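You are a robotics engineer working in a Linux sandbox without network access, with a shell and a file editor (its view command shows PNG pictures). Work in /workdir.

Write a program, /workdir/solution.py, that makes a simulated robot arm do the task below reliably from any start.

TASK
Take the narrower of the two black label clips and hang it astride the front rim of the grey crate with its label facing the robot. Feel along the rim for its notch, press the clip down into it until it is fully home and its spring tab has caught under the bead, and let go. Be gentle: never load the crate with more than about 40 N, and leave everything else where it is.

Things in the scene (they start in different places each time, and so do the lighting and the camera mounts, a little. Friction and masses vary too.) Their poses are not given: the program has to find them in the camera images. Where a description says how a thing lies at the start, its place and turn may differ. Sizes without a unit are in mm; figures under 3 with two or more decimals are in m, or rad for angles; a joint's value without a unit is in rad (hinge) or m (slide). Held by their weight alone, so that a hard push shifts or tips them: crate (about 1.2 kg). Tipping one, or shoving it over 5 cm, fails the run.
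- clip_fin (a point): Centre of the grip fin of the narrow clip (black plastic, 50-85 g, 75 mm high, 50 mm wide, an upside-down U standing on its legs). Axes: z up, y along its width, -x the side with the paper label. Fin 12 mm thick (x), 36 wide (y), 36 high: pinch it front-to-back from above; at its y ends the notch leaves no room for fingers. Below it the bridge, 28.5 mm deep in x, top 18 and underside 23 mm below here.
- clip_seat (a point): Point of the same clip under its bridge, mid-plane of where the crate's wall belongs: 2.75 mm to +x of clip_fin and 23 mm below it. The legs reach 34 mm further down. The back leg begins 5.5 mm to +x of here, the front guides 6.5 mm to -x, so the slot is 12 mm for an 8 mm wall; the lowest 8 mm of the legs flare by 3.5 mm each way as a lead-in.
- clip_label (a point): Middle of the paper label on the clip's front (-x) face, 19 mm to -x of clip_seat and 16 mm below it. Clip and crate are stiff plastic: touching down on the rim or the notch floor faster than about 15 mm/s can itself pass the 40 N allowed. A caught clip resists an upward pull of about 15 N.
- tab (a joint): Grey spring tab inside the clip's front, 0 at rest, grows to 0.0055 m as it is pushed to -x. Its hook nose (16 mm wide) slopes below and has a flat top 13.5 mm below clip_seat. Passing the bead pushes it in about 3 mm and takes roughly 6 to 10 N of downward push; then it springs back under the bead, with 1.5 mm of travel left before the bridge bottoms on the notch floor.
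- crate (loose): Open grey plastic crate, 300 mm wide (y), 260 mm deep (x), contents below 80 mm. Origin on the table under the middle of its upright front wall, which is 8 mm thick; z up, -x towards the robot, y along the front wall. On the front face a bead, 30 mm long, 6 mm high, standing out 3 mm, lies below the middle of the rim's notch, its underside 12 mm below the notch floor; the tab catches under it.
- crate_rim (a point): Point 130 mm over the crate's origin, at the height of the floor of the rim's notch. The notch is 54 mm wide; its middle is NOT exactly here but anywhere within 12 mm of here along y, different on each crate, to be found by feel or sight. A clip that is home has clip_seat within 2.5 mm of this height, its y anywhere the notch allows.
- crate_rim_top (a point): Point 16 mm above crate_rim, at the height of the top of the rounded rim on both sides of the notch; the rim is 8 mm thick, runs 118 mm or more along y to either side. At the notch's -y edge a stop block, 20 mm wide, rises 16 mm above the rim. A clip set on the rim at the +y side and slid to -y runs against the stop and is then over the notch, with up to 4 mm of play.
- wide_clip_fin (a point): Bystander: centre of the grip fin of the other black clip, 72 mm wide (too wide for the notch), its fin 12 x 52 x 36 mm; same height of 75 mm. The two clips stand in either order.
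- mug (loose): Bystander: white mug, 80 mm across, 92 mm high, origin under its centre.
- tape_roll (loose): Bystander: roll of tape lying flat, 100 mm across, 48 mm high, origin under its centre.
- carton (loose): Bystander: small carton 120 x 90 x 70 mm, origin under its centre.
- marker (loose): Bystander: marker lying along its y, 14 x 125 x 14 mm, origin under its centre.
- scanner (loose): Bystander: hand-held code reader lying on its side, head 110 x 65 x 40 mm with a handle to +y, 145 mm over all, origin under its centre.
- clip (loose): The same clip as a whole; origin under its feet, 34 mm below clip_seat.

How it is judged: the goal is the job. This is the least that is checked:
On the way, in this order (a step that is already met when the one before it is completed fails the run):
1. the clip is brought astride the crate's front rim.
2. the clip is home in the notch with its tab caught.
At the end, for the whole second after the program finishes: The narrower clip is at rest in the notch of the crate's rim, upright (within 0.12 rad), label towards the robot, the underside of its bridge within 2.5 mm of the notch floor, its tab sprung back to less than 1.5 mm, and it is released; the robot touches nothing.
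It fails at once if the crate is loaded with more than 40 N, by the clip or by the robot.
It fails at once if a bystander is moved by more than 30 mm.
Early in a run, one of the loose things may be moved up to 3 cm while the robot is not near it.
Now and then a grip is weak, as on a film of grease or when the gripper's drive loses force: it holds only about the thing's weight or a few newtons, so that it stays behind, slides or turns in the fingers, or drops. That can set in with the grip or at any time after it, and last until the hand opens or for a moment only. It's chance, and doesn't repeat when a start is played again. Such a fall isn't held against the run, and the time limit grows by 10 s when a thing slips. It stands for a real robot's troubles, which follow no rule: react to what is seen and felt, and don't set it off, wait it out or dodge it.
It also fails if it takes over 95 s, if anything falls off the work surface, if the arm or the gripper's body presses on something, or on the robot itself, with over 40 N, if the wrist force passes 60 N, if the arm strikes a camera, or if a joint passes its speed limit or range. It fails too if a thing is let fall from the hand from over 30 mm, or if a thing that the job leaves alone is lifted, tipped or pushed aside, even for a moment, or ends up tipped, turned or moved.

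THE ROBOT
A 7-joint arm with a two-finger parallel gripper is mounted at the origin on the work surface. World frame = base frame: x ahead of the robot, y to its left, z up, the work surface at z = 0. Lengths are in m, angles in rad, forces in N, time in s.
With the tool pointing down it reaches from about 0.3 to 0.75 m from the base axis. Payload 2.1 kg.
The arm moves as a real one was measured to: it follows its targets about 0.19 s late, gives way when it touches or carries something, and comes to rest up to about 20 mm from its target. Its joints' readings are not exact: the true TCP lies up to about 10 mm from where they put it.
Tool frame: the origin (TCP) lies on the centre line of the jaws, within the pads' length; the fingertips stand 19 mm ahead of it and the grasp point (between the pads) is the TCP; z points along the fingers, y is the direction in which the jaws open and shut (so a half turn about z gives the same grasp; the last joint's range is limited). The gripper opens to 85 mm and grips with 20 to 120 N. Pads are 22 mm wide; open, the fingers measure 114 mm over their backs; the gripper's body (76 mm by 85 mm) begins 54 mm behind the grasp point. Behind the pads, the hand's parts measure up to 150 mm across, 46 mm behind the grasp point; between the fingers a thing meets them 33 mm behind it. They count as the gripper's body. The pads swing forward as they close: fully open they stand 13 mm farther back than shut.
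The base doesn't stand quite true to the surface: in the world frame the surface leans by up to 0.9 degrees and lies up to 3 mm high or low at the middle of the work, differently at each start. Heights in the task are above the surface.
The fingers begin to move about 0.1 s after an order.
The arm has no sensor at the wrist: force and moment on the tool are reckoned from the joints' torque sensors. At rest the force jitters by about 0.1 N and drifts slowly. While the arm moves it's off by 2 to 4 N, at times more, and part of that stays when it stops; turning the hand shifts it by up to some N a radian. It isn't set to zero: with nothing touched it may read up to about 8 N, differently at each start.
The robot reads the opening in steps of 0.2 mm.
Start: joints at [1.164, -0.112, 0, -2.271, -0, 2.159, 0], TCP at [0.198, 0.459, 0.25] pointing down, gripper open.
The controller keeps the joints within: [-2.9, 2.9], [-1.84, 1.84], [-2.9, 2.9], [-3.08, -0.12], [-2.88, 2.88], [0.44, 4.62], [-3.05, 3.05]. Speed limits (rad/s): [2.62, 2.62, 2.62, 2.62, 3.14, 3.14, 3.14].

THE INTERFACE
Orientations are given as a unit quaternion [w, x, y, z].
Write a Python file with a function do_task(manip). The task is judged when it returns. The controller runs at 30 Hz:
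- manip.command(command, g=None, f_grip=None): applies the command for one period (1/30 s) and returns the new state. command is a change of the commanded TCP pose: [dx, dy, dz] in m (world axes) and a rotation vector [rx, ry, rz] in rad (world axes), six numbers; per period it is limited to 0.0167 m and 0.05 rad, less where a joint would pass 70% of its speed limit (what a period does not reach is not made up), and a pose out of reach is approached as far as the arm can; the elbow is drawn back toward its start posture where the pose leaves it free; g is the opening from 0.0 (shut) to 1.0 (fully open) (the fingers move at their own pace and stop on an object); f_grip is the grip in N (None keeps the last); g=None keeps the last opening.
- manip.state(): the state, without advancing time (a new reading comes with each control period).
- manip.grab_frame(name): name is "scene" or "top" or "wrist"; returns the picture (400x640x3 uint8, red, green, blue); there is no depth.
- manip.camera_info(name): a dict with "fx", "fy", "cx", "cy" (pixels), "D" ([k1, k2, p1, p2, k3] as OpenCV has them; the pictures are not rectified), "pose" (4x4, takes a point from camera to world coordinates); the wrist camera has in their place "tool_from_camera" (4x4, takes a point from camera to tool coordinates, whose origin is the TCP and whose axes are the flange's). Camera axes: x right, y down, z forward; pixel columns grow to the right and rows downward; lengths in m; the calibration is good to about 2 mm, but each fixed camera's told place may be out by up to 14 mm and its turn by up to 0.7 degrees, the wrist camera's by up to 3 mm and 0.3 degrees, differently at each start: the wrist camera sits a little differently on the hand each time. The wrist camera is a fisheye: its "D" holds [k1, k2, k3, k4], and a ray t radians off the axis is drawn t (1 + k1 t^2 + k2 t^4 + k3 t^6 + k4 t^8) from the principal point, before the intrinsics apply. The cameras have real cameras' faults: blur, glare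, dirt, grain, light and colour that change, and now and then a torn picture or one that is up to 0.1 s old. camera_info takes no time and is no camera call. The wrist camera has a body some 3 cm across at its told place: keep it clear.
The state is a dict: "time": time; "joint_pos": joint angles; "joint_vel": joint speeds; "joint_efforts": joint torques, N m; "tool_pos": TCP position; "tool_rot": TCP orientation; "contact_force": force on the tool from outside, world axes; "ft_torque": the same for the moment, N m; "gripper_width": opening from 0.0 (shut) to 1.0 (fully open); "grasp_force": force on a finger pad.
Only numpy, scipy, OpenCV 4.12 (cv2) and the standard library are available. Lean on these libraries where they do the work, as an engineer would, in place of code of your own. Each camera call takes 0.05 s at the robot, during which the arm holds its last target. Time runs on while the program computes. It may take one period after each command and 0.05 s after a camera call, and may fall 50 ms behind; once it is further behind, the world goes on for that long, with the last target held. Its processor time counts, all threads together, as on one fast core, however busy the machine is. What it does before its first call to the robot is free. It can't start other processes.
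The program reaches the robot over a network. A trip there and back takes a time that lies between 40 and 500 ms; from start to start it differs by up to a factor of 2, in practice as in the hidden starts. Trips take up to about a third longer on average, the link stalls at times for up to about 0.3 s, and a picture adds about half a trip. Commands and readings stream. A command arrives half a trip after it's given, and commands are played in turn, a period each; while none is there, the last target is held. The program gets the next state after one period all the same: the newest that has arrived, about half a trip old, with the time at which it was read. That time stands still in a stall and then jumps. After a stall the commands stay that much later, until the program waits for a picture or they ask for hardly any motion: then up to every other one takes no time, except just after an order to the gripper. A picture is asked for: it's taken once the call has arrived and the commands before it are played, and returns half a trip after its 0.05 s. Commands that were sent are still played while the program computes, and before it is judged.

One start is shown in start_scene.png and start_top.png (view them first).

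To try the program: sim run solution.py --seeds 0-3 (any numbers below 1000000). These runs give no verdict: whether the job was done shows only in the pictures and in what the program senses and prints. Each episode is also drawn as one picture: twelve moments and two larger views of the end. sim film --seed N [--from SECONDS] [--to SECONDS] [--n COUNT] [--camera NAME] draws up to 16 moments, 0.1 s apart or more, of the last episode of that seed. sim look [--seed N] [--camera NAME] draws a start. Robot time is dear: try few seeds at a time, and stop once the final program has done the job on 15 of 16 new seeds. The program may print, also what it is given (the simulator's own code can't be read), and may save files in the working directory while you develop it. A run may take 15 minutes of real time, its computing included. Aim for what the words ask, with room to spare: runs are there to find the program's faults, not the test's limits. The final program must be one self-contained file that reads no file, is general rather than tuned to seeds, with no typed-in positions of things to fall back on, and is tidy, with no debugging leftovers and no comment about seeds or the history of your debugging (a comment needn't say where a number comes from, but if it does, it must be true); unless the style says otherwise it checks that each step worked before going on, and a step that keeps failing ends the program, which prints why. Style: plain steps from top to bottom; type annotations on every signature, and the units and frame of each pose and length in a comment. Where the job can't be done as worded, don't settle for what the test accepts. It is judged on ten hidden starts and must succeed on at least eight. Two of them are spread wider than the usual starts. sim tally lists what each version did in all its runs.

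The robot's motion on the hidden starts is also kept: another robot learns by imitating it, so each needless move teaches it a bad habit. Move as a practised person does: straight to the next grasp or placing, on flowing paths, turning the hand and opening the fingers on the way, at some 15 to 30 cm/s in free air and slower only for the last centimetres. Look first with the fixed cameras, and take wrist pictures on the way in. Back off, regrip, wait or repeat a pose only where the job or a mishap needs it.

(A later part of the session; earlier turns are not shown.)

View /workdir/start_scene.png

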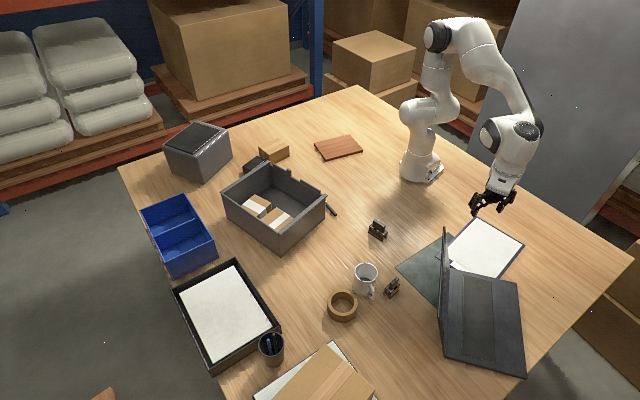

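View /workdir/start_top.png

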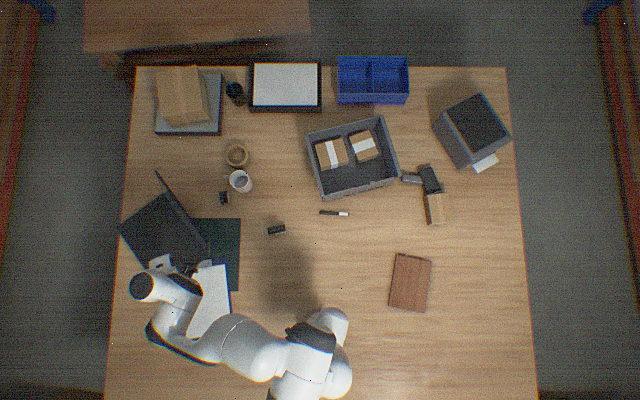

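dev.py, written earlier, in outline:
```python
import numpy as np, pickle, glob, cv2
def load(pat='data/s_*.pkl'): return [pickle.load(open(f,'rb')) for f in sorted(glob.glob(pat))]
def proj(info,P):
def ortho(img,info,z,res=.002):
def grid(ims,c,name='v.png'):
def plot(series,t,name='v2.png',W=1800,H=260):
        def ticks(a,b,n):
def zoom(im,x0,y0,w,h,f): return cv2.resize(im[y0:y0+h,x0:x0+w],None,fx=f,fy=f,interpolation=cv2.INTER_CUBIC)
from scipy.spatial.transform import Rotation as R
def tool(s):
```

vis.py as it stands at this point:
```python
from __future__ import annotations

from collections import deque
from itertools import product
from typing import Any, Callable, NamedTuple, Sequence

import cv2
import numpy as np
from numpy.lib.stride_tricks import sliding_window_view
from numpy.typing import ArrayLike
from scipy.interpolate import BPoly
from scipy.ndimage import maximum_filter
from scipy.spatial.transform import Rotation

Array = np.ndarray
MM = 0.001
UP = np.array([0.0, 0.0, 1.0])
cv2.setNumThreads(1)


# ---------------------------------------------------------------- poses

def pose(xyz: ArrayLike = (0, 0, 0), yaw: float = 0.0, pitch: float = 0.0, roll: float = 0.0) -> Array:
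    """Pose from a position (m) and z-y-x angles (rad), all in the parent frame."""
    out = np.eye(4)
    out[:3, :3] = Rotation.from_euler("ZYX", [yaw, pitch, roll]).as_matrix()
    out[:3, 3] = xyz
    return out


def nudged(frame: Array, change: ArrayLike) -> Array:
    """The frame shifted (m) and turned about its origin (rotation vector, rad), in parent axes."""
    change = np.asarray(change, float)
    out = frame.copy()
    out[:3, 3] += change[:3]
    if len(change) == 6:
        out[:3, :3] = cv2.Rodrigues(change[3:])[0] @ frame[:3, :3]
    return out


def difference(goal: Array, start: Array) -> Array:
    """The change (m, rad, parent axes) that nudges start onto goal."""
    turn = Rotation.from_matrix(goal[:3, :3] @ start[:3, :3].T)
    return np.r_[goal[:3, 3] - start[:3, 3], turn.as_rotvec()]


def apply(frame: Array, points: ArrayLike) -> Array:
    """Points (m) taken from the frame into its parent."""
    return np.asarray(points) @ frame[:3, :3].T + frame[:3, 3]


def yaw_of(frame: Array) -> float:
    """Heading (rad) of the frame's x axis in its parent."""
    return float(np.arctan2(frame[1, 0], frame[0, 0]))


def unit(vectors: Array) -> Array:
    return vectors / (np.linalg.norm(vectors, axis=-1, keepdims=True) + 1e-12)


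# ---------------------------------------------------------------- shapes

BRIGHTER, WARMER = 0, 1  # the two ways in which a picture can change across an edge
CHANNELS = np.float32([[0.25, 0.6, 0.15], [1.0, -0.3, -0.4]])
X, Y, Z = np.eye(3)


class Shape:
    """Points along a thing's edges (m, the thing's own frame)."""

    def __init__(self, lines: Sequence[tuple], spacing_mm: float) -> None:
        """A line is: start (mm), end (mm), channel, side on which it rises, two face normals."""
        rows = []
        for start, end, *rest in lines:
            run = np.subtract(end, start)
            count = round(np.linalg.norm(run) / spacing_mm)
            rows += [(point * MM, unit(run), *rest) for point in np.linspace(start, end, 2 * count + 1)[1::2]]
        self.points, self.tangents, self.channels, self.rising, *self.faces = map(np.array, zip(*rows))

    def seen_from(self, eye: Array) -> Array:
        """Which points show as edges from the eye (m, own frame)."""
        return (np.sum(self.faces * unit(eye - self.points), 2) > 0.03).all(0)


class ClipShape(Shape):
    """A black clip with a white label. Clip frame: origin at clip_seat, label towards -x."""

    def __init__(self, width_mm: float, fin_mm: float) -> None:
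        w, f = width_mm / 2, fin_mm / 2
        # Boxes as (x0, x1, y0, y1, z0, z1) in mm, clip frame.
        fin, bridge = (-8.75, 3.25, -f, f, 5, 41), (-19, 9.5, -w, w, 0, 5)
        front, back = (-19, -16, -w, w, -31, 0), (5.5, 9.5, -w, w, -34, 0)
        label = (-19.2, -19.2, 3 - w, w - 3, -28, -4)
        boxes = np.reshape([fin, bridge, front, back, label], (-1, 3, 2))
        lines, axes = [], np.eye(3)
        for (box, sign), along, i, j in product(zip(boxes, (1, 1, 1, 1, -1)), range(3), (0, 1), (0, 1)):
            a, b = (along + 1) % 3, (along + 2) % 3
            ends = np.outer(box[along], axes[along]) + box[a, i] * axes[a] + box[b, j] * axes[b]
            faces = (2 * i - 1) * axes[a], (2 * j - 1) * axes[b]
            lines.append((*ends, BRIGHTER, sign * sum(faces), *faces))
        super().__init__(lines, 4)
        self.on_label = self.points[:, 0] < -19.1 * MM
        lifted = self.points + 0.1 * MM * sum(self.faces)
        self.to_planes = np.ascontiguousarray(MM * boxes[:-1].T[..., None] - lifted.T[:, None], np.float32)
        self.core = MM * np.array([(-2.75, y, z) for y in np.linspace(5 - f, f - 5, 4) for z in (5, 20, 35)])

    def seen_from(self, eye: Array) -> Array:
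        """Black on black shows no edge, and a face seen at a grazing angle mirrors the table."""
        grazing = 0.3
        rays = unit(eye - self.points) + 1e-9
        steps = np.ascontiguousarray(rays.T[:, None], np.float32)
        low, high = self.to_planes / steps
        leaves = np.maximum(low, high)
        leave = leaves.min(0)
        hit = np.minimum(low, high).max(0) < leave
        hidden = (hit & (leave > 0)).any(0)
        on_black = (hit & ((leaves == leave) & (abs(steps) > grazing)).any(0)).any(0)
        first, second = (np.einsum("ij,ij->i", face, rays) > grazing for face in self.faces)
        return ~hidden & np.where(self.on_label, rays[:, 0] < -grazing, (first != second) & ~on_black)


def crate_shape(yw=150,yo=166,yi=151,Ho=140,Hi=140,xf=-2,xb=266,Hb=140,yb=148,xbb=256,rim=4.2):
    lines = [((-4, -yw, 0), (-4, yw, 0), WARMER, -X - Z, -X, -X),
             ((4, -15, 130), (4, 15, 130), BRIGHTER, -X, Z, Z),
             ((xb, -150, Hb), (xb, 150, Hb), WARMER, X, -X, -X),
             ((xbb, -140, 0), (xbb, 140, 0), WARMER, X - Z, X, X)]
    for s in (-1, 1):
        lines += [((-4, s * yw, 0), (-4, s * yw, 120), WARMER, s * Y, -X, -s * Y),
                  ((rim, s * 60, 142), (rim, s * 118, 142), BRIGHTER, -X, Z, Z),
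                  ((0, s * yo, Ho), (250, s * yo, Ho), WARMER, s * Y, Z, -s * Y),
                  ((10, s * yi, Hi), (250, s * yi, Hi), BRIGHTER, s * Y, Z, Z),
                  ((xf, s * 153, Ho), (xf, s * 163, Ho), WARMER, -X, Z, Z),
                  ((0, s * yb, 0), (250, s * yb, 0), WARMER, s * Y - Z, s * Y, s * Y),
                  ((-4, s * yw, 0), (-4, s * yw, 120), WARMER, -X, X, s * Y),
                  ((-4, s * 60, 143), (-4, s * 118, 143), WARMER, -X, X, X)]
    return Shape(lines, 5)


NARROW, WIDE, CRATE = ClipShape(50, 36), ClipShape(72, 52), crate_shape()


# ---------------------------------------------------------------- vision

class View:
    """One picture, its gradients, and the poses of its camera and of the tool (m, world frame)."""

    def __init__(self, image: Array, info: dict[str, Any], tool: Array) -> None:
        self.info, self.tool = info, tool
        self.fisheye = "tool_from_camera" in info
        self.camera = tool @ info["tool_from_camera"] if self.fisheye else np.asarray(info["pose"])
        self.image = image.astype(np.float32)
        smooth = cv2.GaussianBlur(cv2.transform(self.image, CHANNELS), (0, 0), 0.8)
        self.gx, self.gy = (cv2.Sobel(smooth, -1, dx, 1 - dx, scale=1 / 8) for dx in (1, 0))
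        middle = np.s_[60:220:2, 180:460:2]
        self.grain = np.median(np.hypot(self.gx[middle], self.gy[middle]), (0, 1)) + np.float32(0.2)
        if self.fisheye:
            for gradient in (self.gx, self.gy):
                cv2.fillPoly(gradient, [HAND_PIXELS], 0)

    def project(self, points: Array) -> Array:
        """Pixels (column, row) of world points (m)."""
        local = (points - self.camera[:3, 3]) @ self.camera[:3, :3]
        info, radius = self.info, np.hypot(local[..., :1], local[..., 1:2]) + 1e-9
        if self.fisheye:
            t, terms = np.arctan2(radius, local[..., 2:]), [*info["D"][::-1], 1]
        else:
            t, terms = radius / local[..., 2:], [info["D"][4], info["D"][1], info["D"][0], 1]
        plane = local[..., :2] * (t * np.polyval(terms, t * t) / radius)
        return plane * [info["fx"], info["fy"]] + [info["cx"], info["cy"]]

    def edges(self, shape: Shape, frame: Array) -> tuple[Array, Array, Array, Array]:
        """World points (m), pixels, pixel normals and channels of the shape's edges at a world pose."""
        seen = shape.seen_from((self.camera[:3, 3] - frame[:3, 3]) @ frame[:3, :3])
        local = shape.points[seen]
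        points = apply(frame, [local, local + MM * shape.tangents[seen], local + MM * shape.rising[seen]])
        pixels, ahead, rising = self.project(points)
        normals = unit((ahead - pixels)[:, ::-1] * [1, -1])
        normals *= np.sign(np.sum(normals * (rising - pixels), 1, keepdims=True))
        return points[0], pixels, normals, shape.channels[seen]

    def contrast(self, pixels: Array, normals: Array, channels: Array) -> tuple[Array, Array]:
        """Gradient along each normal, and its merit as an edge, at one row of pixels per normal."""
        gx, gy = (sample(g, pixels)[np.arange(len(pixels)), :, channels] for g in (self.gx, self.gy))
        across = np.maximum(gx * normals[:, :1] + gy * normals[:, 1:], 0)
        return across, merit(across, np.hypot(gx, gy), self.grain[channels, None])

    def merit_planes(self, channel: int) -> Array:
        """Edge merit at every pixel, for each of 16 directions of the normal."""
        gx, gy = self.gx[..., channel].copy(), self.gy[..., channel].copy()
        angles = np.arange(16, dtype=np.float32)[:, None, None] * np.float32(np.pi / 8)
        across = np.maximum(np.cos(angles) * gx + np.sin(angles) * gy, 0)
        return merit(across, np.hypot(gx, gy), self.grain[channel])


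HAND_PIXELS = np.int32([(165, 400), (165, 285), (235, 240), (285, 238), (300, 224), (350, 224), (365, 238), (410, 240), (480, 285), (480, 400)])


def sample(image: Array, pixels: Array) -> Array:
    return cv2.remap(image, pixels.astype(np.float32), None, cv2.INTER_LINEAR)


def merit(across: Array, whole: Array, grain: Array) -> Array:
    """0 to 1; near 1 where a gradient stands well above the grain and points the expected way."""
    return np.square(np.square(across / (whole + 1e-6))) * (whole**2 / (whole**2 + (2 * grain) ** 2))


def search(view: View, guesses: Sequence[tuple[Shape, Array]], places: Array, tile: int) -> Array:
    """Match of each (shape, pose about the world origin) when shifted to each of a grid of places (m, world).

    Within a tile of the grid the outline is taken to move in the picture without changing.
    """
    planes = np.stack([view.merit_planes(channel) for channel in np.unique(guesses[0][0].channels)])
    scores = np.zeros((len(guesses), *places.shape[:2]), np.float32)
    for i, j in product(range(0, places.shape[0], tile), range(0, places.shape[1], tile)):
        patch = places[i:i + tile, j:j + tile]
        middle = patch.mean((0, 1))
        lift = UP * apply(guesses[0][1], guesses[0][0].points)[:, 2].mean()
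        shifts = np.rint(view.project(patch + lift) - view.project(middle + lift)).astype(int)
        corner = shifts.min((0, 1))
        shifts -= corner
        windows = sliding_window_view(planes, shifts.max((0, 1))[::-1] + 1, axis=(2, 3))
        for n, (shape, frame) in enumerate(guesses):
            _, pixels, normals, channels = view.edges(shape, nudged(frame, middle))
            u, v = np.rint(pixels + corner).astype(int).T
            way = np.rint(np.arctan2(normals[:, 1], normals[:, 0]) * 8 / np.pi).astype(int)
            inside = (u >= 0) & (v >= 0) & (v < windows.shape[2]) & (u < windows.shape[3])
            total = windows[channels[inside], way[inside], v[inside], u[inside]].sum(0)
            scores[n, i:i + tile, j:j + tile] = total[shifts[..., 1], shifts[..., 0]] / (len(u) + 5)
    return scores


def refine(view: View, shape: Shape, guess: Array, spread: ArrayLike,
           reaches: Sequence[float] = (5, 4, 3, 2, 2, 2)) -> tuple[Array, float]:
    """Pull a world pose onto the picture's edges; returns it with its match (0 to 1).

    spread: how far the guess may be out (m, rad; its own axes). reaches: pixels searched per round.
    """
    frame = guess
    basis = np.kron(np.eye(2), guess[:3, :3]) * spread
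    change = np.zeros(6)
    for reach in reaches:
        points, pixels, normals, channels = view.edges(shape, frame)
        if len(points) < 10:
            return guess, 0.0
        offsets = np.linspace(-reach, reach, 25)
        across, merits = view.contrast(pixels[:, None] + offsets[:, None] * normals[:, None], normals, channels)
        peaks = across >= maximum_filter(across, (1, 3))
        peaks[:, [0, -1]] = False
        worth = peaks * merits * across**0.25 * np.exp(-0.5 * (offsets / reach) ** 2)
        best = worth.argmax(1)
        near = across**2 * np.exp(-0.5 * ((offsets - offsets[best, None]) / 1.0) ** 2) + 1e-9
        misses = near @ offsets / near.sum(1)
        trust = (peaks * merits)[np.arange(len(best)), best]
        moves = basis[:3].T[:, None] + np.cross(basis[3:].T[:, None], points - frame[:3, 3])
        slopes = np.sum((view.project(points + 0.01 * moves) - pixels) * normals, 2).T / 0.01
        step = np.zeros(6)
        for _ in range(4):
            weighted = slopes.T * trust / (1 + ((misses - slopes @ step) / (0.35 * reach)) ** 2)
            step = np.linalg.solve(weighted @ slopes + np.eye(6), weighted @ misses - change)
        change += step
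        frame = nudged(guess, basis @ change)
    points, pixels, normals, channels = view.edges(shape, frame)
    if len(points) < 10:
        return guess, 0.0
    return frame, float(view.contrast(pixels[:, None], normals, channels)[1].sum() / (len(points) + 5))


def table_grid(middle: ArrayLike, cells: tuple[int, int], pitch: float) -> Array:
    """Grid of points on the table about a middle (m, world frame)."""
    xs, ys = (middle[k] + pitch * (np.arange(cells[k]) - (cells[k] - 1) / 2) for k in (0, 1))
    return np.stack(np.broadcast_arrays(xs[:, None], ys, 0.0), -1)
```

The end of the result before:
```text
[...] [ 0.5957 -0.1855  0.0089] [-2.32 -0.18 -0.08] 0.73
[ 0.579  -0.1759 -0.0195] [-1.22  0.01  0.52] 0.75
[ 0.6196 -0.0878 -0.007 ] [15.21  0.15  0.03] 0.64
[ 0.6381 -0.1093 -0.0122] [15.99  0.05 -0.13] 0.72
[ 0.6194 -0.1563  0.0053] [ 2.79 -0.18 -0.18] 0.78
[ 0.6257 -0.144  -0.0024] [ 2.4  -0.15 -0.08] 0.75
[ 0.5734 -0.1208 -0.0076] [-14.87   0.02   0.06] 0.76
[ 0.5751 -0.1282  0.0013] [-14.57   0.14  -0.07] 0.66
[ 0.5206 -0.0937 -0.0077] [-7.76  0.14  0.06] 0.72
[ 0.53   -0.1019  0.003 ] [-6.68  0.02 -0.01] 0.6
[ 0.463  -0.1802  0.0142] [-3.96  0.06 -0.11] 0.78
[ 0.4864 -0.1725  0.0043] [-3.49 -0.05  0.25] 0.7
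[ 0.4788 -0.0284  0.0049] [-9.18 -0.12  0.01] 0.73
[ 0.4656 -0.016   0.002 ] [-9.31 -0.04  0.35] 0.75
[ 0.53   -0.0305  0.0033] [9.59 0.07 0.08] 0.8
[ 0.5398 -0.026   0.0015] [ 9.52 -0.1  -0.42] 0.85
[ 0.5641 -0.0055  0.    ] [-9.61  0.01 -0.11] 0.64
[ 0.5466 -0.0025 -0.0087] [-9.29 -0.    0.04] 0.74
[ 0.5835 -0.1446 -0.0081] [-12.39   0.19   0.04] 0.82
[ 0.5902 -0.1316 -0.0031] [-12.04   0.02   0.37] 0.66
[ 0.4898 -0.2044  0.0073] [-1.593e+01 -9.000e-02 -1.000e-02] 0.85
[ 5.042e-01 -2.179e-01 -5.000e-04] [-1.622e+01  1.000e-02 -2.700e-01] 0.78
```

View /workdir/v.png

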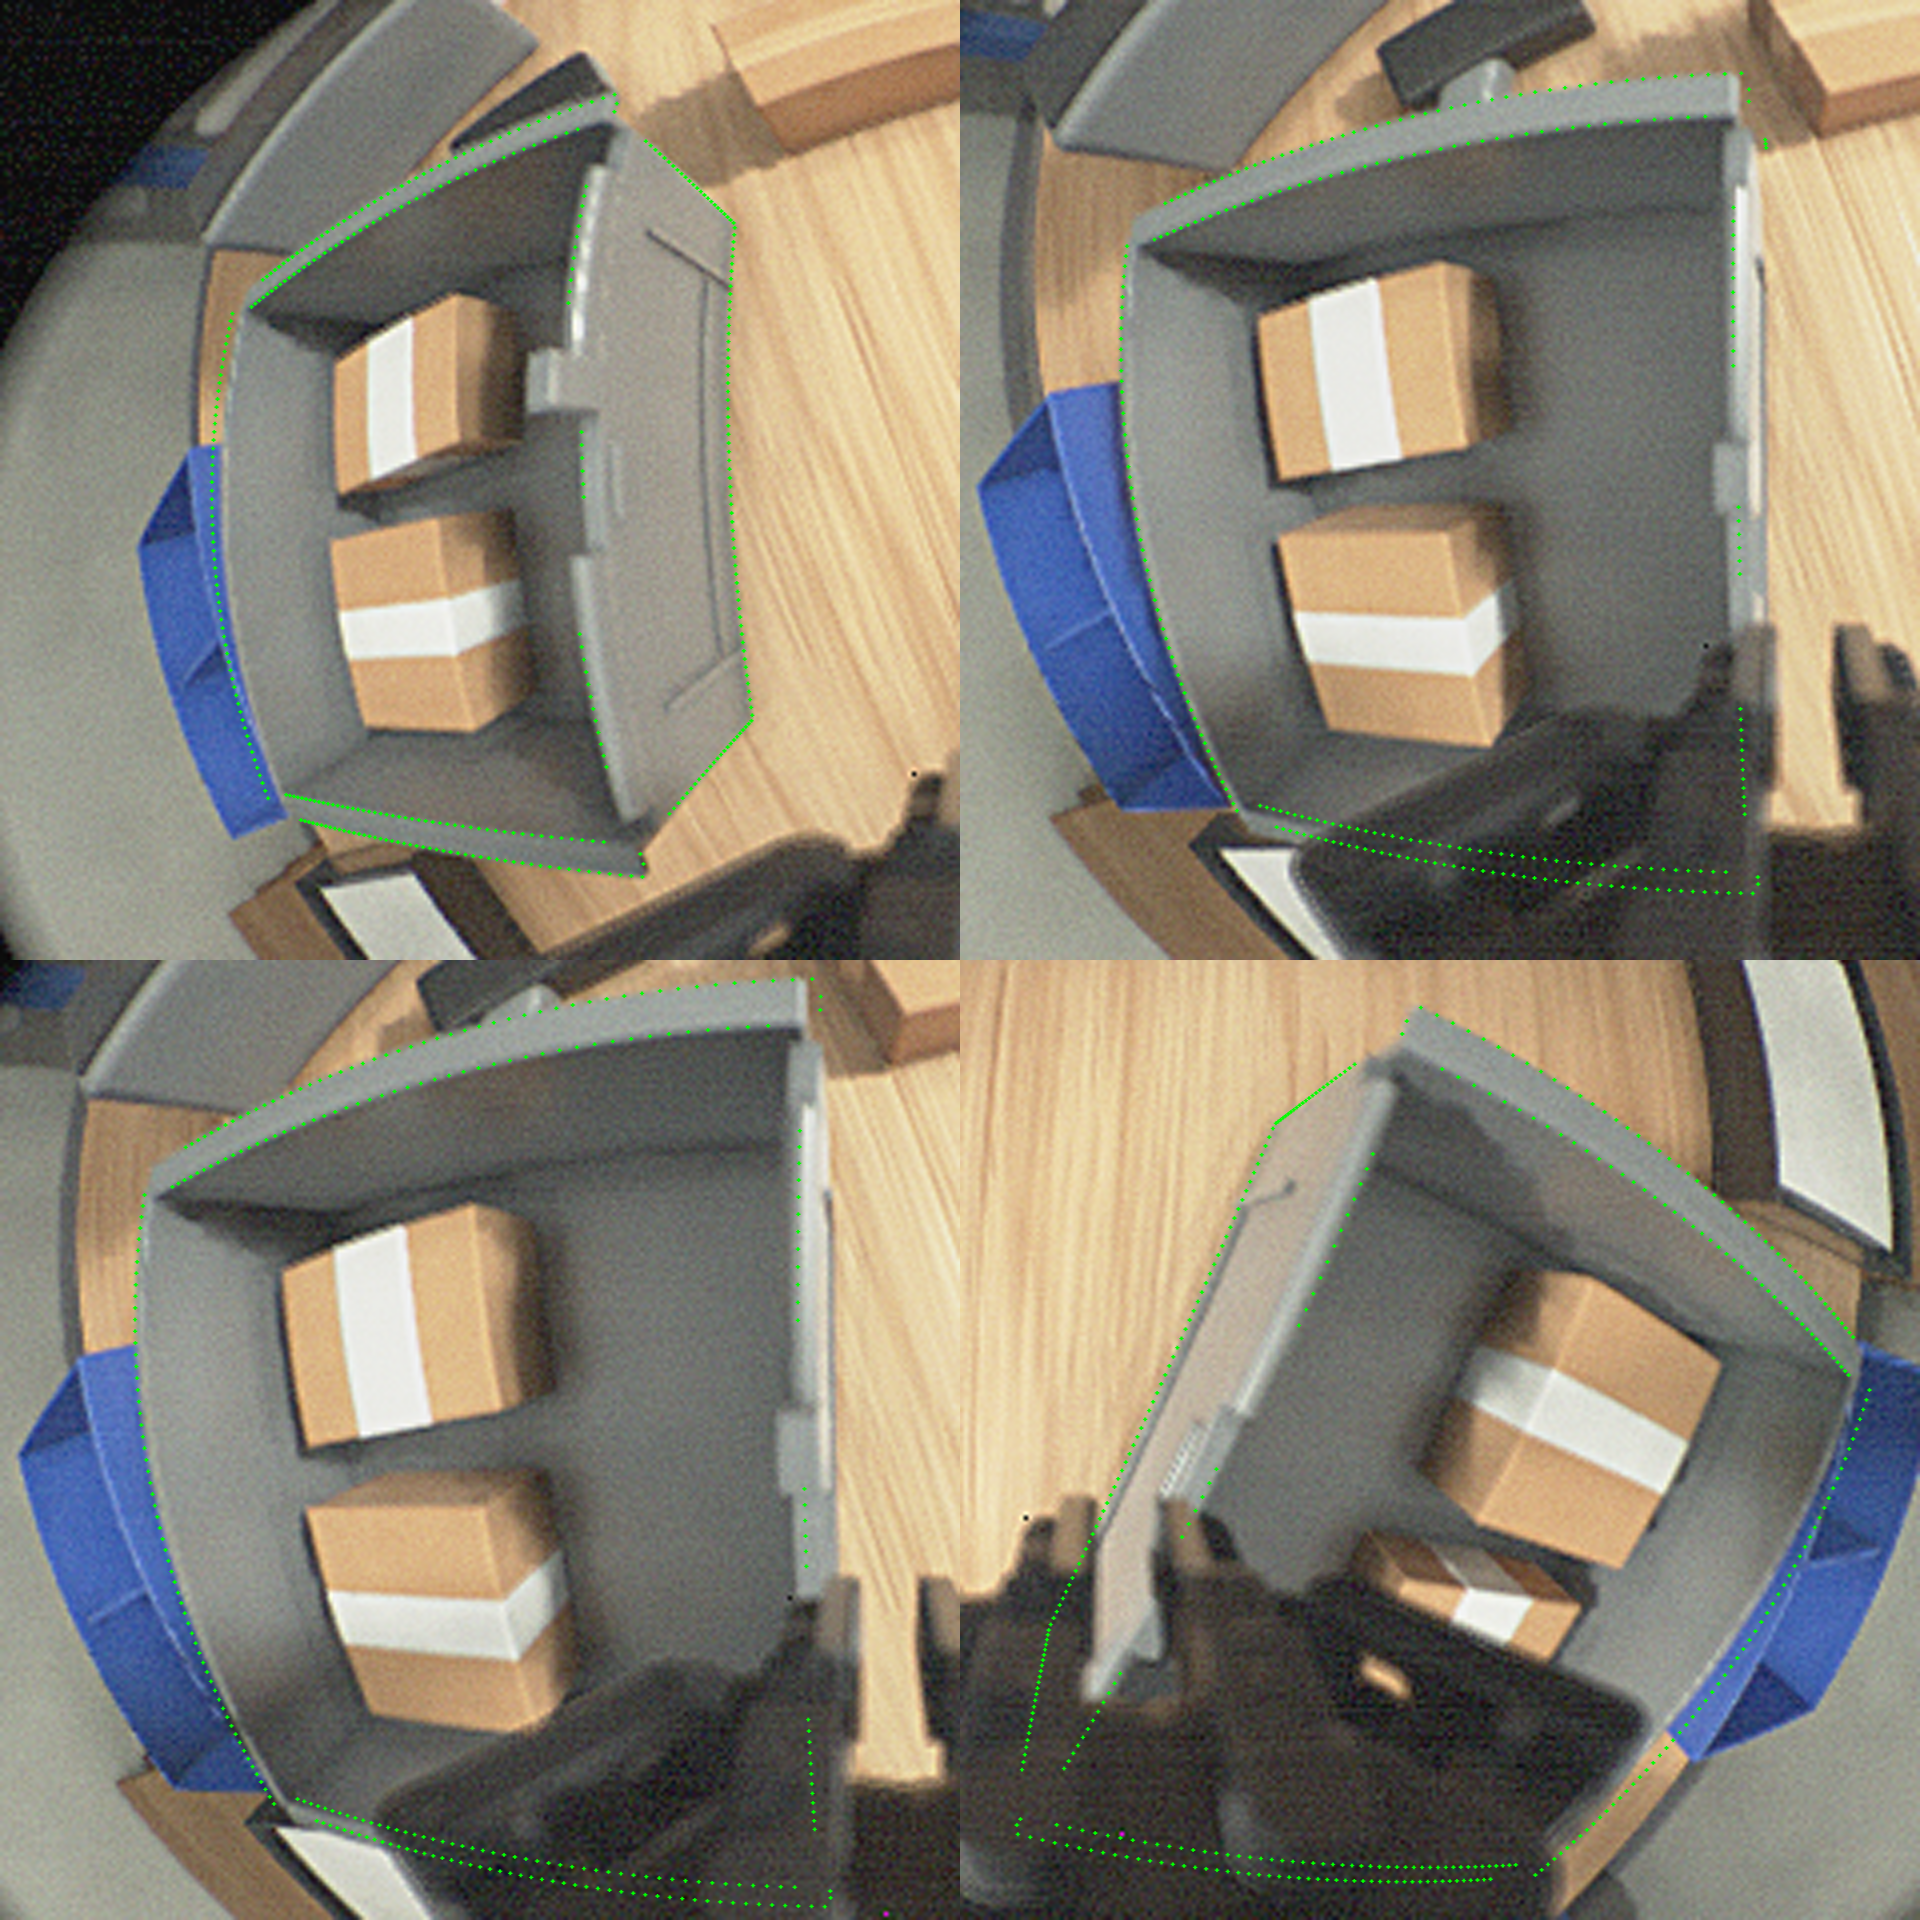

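```bash
cd /workdir; python3 - <<'E'
s=open('vis.py').read()
a=s.index('def crate_shape');b=s.index('NARROW, WIDE, CRATE')
s=s[:a]+'''def crate_shape() -> Shape:
    """The crate's edges against the wood (warmer) and against its own shaded inside, crate frame."""
    lines = [((-4, -150, 0), (-4, 150, 0), WARMER, -X - Z, -X, -X),  # foot of the front wall
             ((268, -140, 0), (268, 140, 0), WARMER, X - Z, X, X),  # foot of the back wall
             ((4, -15, 130), (4, 15, 130), BRIGHTER, -X, Z, Z)]  # notch floor
    for s in (-1, 1):
        lines += [((-4, s * 150, 0), (-4, s * 150, 120), WARMER, s * Y, -X, -s * Y),  # front wall's end
                  ((4.2, s * 60, 142), (4.2, s * 118, 142), BRIGHTER, -X, Z, Z),  # rim
                  ((0, s * 166, 143), (250, s * 166, 143), WARMER, s * Y, Z, -s * Y),  # side ledge, outside
                  ((10, s * 150, 143), (250, s * 150, 143), BRIGHTER, s * Y, Z, Z),  # side ledge, inside
                  ((0, s * 153, 143), (0, s * 163, 143), WARMER, -X, Z, Z),  # side ledge, front end
                  ((0, s * 158, 0), (250, s * 158, 0), WARMER, s * Y - Z, s * Y, s * Y)]  # foot of the side
    return Shape(lines, 5)


'''+s[b:]
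s=s.replace('UP = np.array([0.0, 0.0, 1.0])','X, Y, Z = np.eye(3)').replace('CHANNELS = np.float32([[0.25, 0.6, 0.15], [1.0, -0.3, -0.4]])\nX, Y, Z = np.eye(3)','CHANNELS = np.float32([[0.25, 0.6, 0.15], [1.0, -0.3, -0.4]])').replace('UP *','Z *')
s+='''

STANDING = [pose((0, 0, 0.034), yaw) for yaw in np.arange(24) * np.pi / 12]
CLIP_SPREAD = (0.02, 0.02, 0.008, 0.01, 0.01, 0.2)
CRATE_SPREAD = (0.03, 0.03, 0.008, 0.008, 0.008, 0.05)


def best_of(scores: Array) -> tuple[int, ...]:
    return np.unravel_index(scores.argmax(), scores.shape)


def find_crate(top: View, scene: View) -> Array:
    places = table_grid((0.55, -0.05), (120, 180), 0.004)
    guesses = [(CRATE, pose(yaw=yaw)) for yaw in np.radians(np.arange(-45, 46, 3))]
    n, i, j = best_of(search(top, guesses, places, 60))
    crate, match = refine(top, CRATE, nudged(guesses[n][1], places[i, j]), CRATE_SPREAD)
    LOG("crate0", top, CRATE, crate, match)
    return pose(crate[:3, 3] * [1, 1, 0], yaw_of(crate))


def blackness(view: View, places: Array) -> Array:
    red = np.mean([sample(view.image, view.project(places + z * Z))[..., 0] for z in (0.04, 0.05, 0.06)], 0)
    return np.clip((0.7 - red / np.percentile(view.image[100:240, 200:440, 0], 70)) / 0.3, 0, 1)


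def clip_scores(view: View, places: Array, tile: int) -> Array:
    guesses = list(product((NARROW, WIDE), STANDING))
    return (search(view, guesses, places, tile) + 0.15 * blackness(view, places)).reshape(2, -1, *places.shape[:2])


def find_clip(views: Sequence[View], crate: Array) -> list[Array]:
    places = table_grid((0.5, 0.2), (120, 160), 0.004)
    scores = sum(maximum_filter(clip_scores(view, places, 24 if view.fisheye else 60),
                                3 if view.fisheye else 13, axes=(2, 3)) for view in views)
    x, y, _ = np.moveaxis(apply(np.linalg.inv(crate), places), -1, 0)
    narrow, wide = scores.max(1) * ((x < -0.03) | (abs(y) > 0.19))
    taken = places[best_of(wide * (wide > narrow))]
    out = []
    for _ in range(3):
        narrow *= np.linalg.norm(places - taken, axis=2) > 0.055
        i, j = best_of(narrow)
        taken = places[i, j]
        out.append(nudged(STANDING[scores[0, :, i, j].argmax()], taken))
        LOG("cand", views[-1], NARROW, out[-1], narrow[i, j])
    return out


def label_contrast(view: View, clip: Array) -> tuple[float, float]:
    ray = unit(apply(np.linalg.inv(clip), view.camera[:3, 3]))
    x_leg, x_fin = (-19, -8.75) if ray[0] < 0 else (9.5, 3.25)
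    patches = [[(x, y, z + dz) for y in range(-12, 13, 3) for dz in (-4, 0, 4)] for x, z in ((x_leg, -16), (x_fin, 20))]
    leg, fin = sample(view.image, view.project(apply(clip, MM * np.array(patches))))[..., 2].mean(1)
    return ray[0], (leg + 5) / (fin + 5)


def spot_clip(view: View, guess: Array) -> tuple[Array, float]:
    places = table_grid(guess[:2, 3], (50, 50), 0.002)
    scores = clip_scores(view, places, 25)
    n, i, j = best_of(scores[0])
    clip = nudged(STANDING[n], places[i, j])
    fits = [refine(view, NARROW, start, CLIP_SPREAD) for start in (clip, clip @ HALF_TURN)]
    n, i, j = best_of(scores[1])
    wide = refine(view, WIDE, nudged(STANDING[n], places[i, j]), CLIP_SPREAD)
    clip, match = max(fits, key=lambda fit: fit[1])
    side, ratio = label_contrast(view, clip)
    LOG("spot", view, NARROW, clip, match, min(f[1] for f in fits), "wide", wide[1], "label", side, ratio)
    if (side < 0) != (ratio > 1.5):
        clip = clip @ HALF_TURN
    return clip, match


HALF_TURN = pose((-0.008, 0, 0), np.pi)


def spot_crate(view: View, guess: Array) -> tuple[Array, float]:
    starts = [guess @ pose((x, y, 0)) for x, y in product((0, -0.025, 0.025), repeat=2)]
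    rough = max((refine(view, CRATE, start, CRATE_SPREAD, (14, 9, 5, 3)) for start in starts), key=lambda fit: fit[1])[0]
    crate, match = refine(view, CRATE, pose(rough[:3, 3], yaw_of(rough)), CRATE_SPREAD)
    LOG("crate", view, CRATE, crate, match)
    return crate, match


# ---------------------------------------------------------------- motion

DT = 1 / 30


class Mishap(Exception):
    """A step did not work."""


class Arm:
    def __init__(self, manip: Any) -> None:
        self.manip = manip
        self.read(manip.state())
        self.goal = self.sent = self.expected = self.tool
        self.recent = deque([self.goal], maxlen=5)
        self.trail = deque([self.tool], maxlen=4)
        self.forces = deque([self.state["contact_force"]], maxlen=12)
        self.trim = np.zeros(6)
        self.opening = None
        self.holding = False

    def read(self, state: dict[str, Any]) -> None:
        self.state = state
        self.tool = pose(state["tool_pos"])
        self.tool[:3, :3] = Rotation.from_quat(np.roll(state["tool_rot"], -1)).as_matrix()
        self.width = 0.085 * state["gripper_width"]

    def step(self, goal: Array, trimming: ArrayLike = 1.0) -> None:
        self.goal = goal
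        self.recent.append(goal)
        lag = difference(self.recent[0], self.expected)
        self.expected = nudged(self.expected, 0.25 * lag)
        error = difference(self.expected, self.tool)
        for part, small in ((np.s_[:3], 0.002), (np.s_[3:], 0.01)):
            error[part] -= lag[part] * (lag[part] @ error[part]) / (lag[part] @ lag[part] + small**2)
        limit = np.repeat([0.025, 0.06], 3)
        calm = 1 / (1 + (np.linalg.norm(lag[:3]) / 0.015) ** 2)
        self.trim = np.clip(self.trim + 2.5 * DT * calm * np.multiply(trimming, error), -limit, limit)
        change = difference(nudged(goal, self.trim), self.sent)
        change /= max(1, np.linalg.norm(change[:3]) / 0.016, np.linalg.norm(change[3:]) / 0.049)
        self.sent = nudged(self.sent, change)
        opening, self.opening = self.opening, None
        self.read(self.manip.command(change) if opening is None else self.manip.command(change, opening / 0.085, 80))
        self.trail.append(self.tool)
        self.forces.append(self.state["contact_force"])
        TRACE(self)
        if self.holding and self.width < 0.007:
            self.holding = False
            raise Mishap("the clip slipped out of the fingers")

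    def move(self, goal: Array, via: Sequence[Array] = (), speed: float = 0.28, turn: float | None = None,
             turning: tuple[float, float] = (0.0, 1.0)) -> None:
        start = self.goal
        corners = np.array([start[:3, 3], *via, goal[:3, 3]])
        curve = BPoly(corners[:, None], [0, 1])
        knots = np.linspace(0, 1, 100)
        lengths = np.r_[0, np.cumsum(np.linalg.norm(np.diff(curve(knots), axis=0), axis=1) + 1e-9)]
        turn = heading(goal) - heading(start)
        tilt = difference(pose(yaw=-turn) @ goal, start)[3:]
        angle = np.hypot(turn, np.linalg.norm(tilt))
        count = round((max(lengths[-1] / speed + 0.4, (angle / 1.35 + 0.4) / np.ptp(turning))) / DT)
        first, last = np.rint(np.multiply(turning, count)).astype(int)
        turned = np.r_[np.zeros(first), progress(last - first), np.ones(count - last)]
        for along, share in zip(progress(count), turned):
            target = pose(yaw=share * turn) @ nudged(start, np.r_[0, 0, 0, share * tilt])
            target[:3, 3] = curve(np.interp(along * lengths[-1], lengths, knots))
            self.step(target)

    def settle(self, speed: float = 0.012) -> None:
        for _ in range(30):
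            self.step(self.goal)
            moved = difference(self.trail[-1], self.trail[0]) * np.repeat([1, 0.15], 3)
            if 0 < np.linalg.norm(moved) < speed * 3 * DT:
                return

    def look(self, name: str = "wrist") -> View:
        image = self.manip.grab_frame(name)
        self.read(self.manip.state())
        return View(image, self.manip.camera_info(name), self.tool)

    def grip(self, width: float) -> None:
        self.opening = width
        widths = []
        for n in range(45):
            self.step(self.goal, 0.0)
            widths.append(self.width)
            if n > 5 and abs(widths[-1] - widths[0]) > 0.003 and np.ptp(widths[-4:]) < 0.0003:
                return


def progress(count: int) -> Array:
    ramp = min(12, count // 2)
    speeds = np.convolve(np.ones(count - ramp + 1), np.hanning(ramp + 2)[1:-1])
    return np.cumsum(speeds) / speeds.sum()


def heading(tool: Array) -> float:
    """Yaw of the hand, counted so that the last joint's stop is never crossed."""
    bearing = np.arctan2(tool[1, 3], tool[0, 3])
    yaw = np.arctan2(tool[0, 1], -tool[1, 1])
    return bearing + (yaw - bearing + np.pi) % (2 * np.pi) - np.pi


def level(frame: Array) -> Array:
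    return pose(frame[:3, 3], yaw_of(frame))


# ---------------------------------------------------------------- the job

GRASPS = [pose((-0.00275, 0, 0.029), yaw, roll=np.pi) for yaw in (np.pi / 2, -np.pi / 2)]
inv = np.linalg.inv


def LOG(*a): pass
def TRACE(*a): pass


def do_task(manip: Any) -> None:
    arm = Arm(manip)
    views = [arm.look(name) for name in ("top", "scene", "wrist")]
    crate = find_crate(*views[:2])
    clip = find_clip(views, crate)[0]

    def choose(clip):
        def cost(grasp):
            at = heading(clip @ grasp)
            return abs(at - heading(arm.goal)) + abs(heading(crate @ grasp) - at) + 10 * (abs(at - np.arctan2(clip[1, 3], clip[0, 3])) > 2.6)
        return min(GRASPS, key=cost)

    side = -np.sign(clip[:2, 0] @ clip[:2, 3]) * clip[:3, 0]
    arm.opening = 0.04
    arm.move(nudged(clip @ choose(clip), 0.11 * side + 0.08 * Z))
    arm.settle(0.05)
    clip, match = spot_clip(arm.look(), clip)
    grasp = choose(clip)
    arm.move(nudged(level(clip) @ grasp, 0.045 * Z))
    arm.settle()
    view = arm.look()
    clip, match = refine(view, NARROW, level(clip), CLIP_SPREAD, (12, 9, 6, 4, 3, 2, 2))
    LOG("hover", view, NARROW, clip, match, refine(view, NARROW, clip @ HALF_TURN, CLIP_SPREAD)[1])
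    target = level(clip) @ grasp
    arm.move(target, [target[:3, 3] + 0.03 * Z], 0.1)
    arm.settle()
    arm.grip(0.0)
    held = inv(arm.tool) @ level(clip)
    LOG("grip", None, None, inv(held), arm.width * 1e3)
    fin = apply(held, (-0.00275, 0, 0.029))
    held = nudged(inv(grasp), fin * [1, 0, 1])
    arm.holding = True

    way = grasp[1, 0]
    target = crate @ pose((-0.065, way * 0.033, 0.205)) @ grasp
    here = arm.goal[:3, 3]
    arm.move(target, [here + 0.15 * Z, here + 0.18 * Z], turning=(0.15, 1))
    arm.settle()
    view = arm.look()
    crate, match = spot_crate(view, crate)
    seen, match = refine(view, NARROW, view.tool @ held, (0.004, 0.002, 0.001, 0.005, 0.002, 0.005))
    LOG("held", view, NARROW, seen, match, *(difference(inv(view.tool) @ seen, held)[:3] * 1e3))
    held = nudged(held, difference(inv(view.tool) @ seen, held)[:3])

    rim = level(crate @ pose((0, 0, 0.146)))

    def tool_at(y, z):
        return rim @ pose((0, y, z)) @ inv(held)

    def seat():
        return (inv(rim) @ arm.tool @ held)[:3, 3]

    target = tool_at(0.02, 0.042)
    arm.move(target, [target[:3, 3] + 0.02 * Z], 0.12)
    for _ in range(40):
        arm.step(arm.goal)
        if _ > 6 and abs(seat()[0]) < 0.0015:
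            break
    zero = np.mean(arm.forces, 0)

    def force():
        return (np.mean(list(arm.forces)[-2:], 0) - zero) @ rim[:3, :3]

    def creep(name, velocity, done, seconds, trimming=0.0):
        for _ in range(round(seconds / DT)):
            arm.step(nudged(arm.goal, rim[:3, :3] @ velocity(force()) * DT), trimming)
            if done(force(), seat()):
                LOG(name, None, None, inv(rim) @ arm.tool @ held, *force())
                return
        LOG(name + " FAILED", None, None, inv(rim) @ arm.tool @ held, *force())

    def give(f):
        return np.clip(0.002 * (f - np.clip(f, -2, 2)), -0.008, 0.008)

    LOG("rim", None, None, rim, held, zero)
    creep("enter", lambda f: (give(f[0]), 0, -0.02), lambda f, p: p[2] < 0.014 or f[2] > 4, 4, 1.0)
    creep("land", lambda f: (give(f[0]), 0, -0.01), lambda f, p: p[2] < -0.008 or f[2] > 3, 4)
    top = seat()[2]
    creep("slide", lambda f: (give(f[0]), -0.018 * np.clip(1 - f[1] / 7, -1, 1), -0.008 * np.clip(1 - f[2] / 5, -1, 1)),
          lambda f, p: p[2] < top - 0.004, 8)
    creep("press", lambda f: (give(f[0]), give(f[1]), -0.01 * np.clip((22 - f[2]) / 10, -1, 1)),
          lambda f, p: f[2] > 17, 6)
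    home = seat()[2]
    creep("tug", lambda f: (give(f[0]), give(f[1]), 0.02 * np.clip((f[2] + 6) / 12, -1, 1)),
          lambda f, p: f[2] < -3.5 or p[2] > home + 0.006, 4)
    creep("ease", lambda f: (give(f[0]), give(f[1]), -0.008), lambda f, p: f[2] > -1, 2)
    arm.holding = False
    arm.grip(0.04)
    arm.move(nudged(arm.goal, 0.06 * Z), speed=0.15)
    arm.settle()
    view = arm.look()
    LOG("end", view, NARROW, *refine(view, NARROW, nudged(view.tool @ held, -0.06 * Z), CLIP_SPREAD))
'''
open('solution.py','w').write(s)
E
cat > rec.py <<'E'
import numpy as np, pickle, traceback, types, sys
from scipy.spatial.transform import Rotation as R
S=types.ModuleType('sol');sys.modules['sol']=S;exec(compile(open('/workdir/solution.py').read(),'solution.py','exec'),S.__dict__)
def do_task(manip):
    ev=[];tr=[];pics=[]
    info={n:manip.camera_info(n) for n in('top','scene','wrist')}
    key='%05d'%(int(info['top']['pose'][0,3]*1e7)%100000);print('key',key)
    look=S.Arm.look
    def lk(self,name='wrist'):
        v=look(self,name);v.idx=len(pics);pics.append((name,v.image.astype('u1'),v.tool,self.state['time']));return v
    S.Arm.look=lk
    def LOG(name,view,shape,T,*a):
        t=manip.state()['time'];ev.append((name,t,view and view.idx,{id(S.NARROW):'NARROW',id(S.CRATE):'CRATE',id(S.WIDE):'WIDE'}.get(id(shape)),T,a))
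        print('%5.2f %-6s'%(t,name),' '.join('%.1f'%x for x in T[:3,3]*1e3),'|',' '.join('%.1f'%x for x in R.from_matrix(T[:3,:3]).as_euler('ZYX',True)),'|',*['%.2f'%x if not isinstance(x,str) else x for x in a if np.ndim(x)==0])
    S.LOG=LOG;S.TRACE=lambda a:tr.append((a.state,a.goal,a.sent,a.trim))
    try:S.do_task(manip)
    except Exception:print(traceback.format_exc()[-600:])
    finally:pickle.dump(dict(ev=ev,tr=tr,pics=pics,info=info),open('/workdir/data/r_%s.pkl'%key,'wb'))
E
cat > rv.py <<'E'
from dev import *
import solution as S,sys
def run(k):
    d=pickle.load(open('data/r_%s.pkl'%k,'rb'));d['V']=[S.View(im,d['info'][n],T) for n,im,T,t in d['pics']];return d
def trace(d,name='v2.png',n=-1):
    e=[e for e in d['ev'] if e[0]=='rim'][n];rim=e[4];held,zero=e[5];tr=[x for x in d['tr'] if e[1]+16>x[0]['time']>e[1]-1];I=np.linalg.inv(rim)
    p=np.array([(I@tool(x[0])@held)[:3,3] for x in tr])*1e3;c=np.array([(I@x[2]@held)[:3,3] for x in tr])*1e3
    plot([(a,np.clip(np.c_[p[:,i],c[:,i]],[-10,-40,-40][i],45)) for i,a in enumerate('xyz')]+[('F',[(x[0]['contact_force']-zero)@rim[:3,:3] for x in tr]),('rot',[R.from_matrix((I@tool(x[0])@held)[:3,:3]).as_rotvec(True) for x in tr]),('grip',[(x[0]['gripper_width']*85,x[0]['grasp_force']) for x in tr])],[x[0]['time'] for x in tr],name,H=230)
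if __name__=='__main__':
    ims=[]
    for k in sys.argv[1:]:
        d=run(k)
        for n,t,i,s,T,a in d['ev']:
            if i is not None and n not in('cand','crate0'):
                im=show(d['V'][i],[(getattr(S,s),T)],*((240,1.5) if s=='CRATE' else (90,4)));cv2.putText(im,'%s %s %.1f'%(k,n,t),(3,14),0,.5,(255,255,0));ims.append(im)
    grid(ims,5);trace(run(sys.argv[1]))
E
cat > t1.py <<'E'
from dev import *
import solution as S,time
S.LOG=lambda n,v,s,T,*a:print(n,T[:2,3].round(3),round(np.degrees(S.yaw_of(T))),np.round(a,2),end=' ')
for d in load():
    t=time.process_time()
    V=[S.View(d[n],d['info'][n],tool(d['st'])) for n in('top','scene','wrist')]
    S.find_clip(V,S.find_crate(*V[:2]));print(round(time.process_time()-t,2))
E
OPENBLAS_NUM_THREADS=1 python3 t1.py; sim run rec.py --seeds 0
```

```text
crate0 [ 0.605 -0.161] -17 [0.82] cand [0.466 0.366] 0 [1.56] cand [0.41  0.374] 0 [1.43] cand [0.282 0.426] 0 [1.25] 0.97
crate0 [ 0.596 -0.186] -2 [0.73] cand [0.578 0.266] 60 [2.27] cand [0.534 0.302] 75 [1.71] cand [0.422 0.362] -90 [1.41] 0.92
crate0 [ 0.621 -0.089] 15 [0.65] cand [0.526 0.362] -90 [1.74] cand [0.686 0.33 ] 60 [1.56] cand [0.638 0.282] 60 [1.42] 0.92
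crate0 [ 0.62  -0.156] 3 [0.79] cand [0.538 0.23 ] 75 [2.35] cand [0.49  0.202] -105 [1.47] cand [0.682 0.27 ] 45 [1.32] 0.88
crate0 [ 0.573 -0.12 ] -15 [0.74] cand [0.494 0.27 ] 90 [2.14] cand [0.446 0.298] 90 [1.71] cand [0.446 0.238] -90 [1.55] 0.89
crate0 [ 0.521 -0.094] -8 [0.69] cand [0.498 0.178] 90 [2.4] cand [0.454 0.142] -90 [1.58] cand [0.438 0.314] 0 [1.41] 0.91
crate0 [ 0.463 -0.181] -4 [0.81] cand [0.422 0.118] -15 [1.64] cand [0.418 0.358] -90 [1.47] cand [0.358 0.366] 90 [1.34] 0.9
crate0 [ 0.478 -0.028] -9 [0.7] cand [0.418 0.414] 30 [1.76] cand [0.402 0.182] 165 [1.37] cand [0.358 0.406] 30 [1.37] 0.88
crate0 [ 0.53 -0.03] 10 [0.78] cand [0.51 0.31] 30 [1.86] cand [0.41  0.286] -15 [1.43] cand [0.414 0.498] -45 [1.36] 0.88
crate0 [ 0.564 -0.005] -10 [0.62] cand [0.478 0.274] 60 [2.33] cand [0.434 0.31 ] 75 [1.53] cand [0.714 0.302] 180 [1.32] 0.89
crate0 [ 0.583 -0.144] -12 [0.81] cand [0.514 0.162] 45 [2.26] cand [0.466 0.19 ] 45 [1.78] cand [0.438 0.374] 165 [1.6] 0.87
crate0 [ 0.491 -0.206] -16 [0.83] cand [0.454 0.278] 90 [2.12] cand [0.406 0.374] 180 [1.52] cand [ 0.45 -0.03] -30 [1.48] 0.83
seed 0: ran (7.62 s, 0.92 s of it while the program computed)
  peaks (forces smoothed over 0.04 s; joint_speed as a share of its limit): {'wrist_N': 31.08, 'joint_speed': 0.33}
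  printed:
    key 37122
     0.55 crate0 605.0 -161.1 8.4 | -17.3 -0.1 0.1 | 0.82
     1.22 cand   466.0 366.0 34.0 | 0.0 0.0 0.0 | 1.56
     1.22 cand   410.0 374.0 34.0 | 0.0 0.0 0.0 | 1.43
     1.22 cand   282.0 426.0 34.0 | 0.0 0.0 0.0 | 1.24
     2.83 spot   473.9 374.1 36.1 | -176.6 -0.1 -0.1 | 0.40 0.31 wide 0.45 label 0.46 1.00
     4.53 hover  479.4 361.4 35.8 | -165.0 0.0 -0.0 | 0.22 0.22
     6.23 grip   -18.9 -1.8 66.3 | -90.3 -0.7 177.3 | -0.00
    Traceback (most recent call last):
      File "/workdir/rec.py", line 16, in do_task
        try:S.do_task(manip)
            ~~~~~~~~~^^^^^^^
      File "solution.py", line 504, in do_task
        arm.move(target, [here + 0.15 * Z, here + 0.18 * Z], turning=(0.15, 1))
        ~~~~~~~~^^^^^^^^^^^^^^^^^^^^^^^^^^^^^^^^^^^^^^^^^^^^^^^^^^^^^^^^^^^^^^^
      File "solution.py", line 417, in move
        self.step(target)
        ~~~~~~~~~^^^^^^^^
      File "solution.py", line 399, in step
        raise Mishap("the clip slipped out of the fingers")
    sol.Mishap: the clip slipped out of the fingers
seed 0 drawn, picture: /workdir/pics/film_14_0.png
1 run
```

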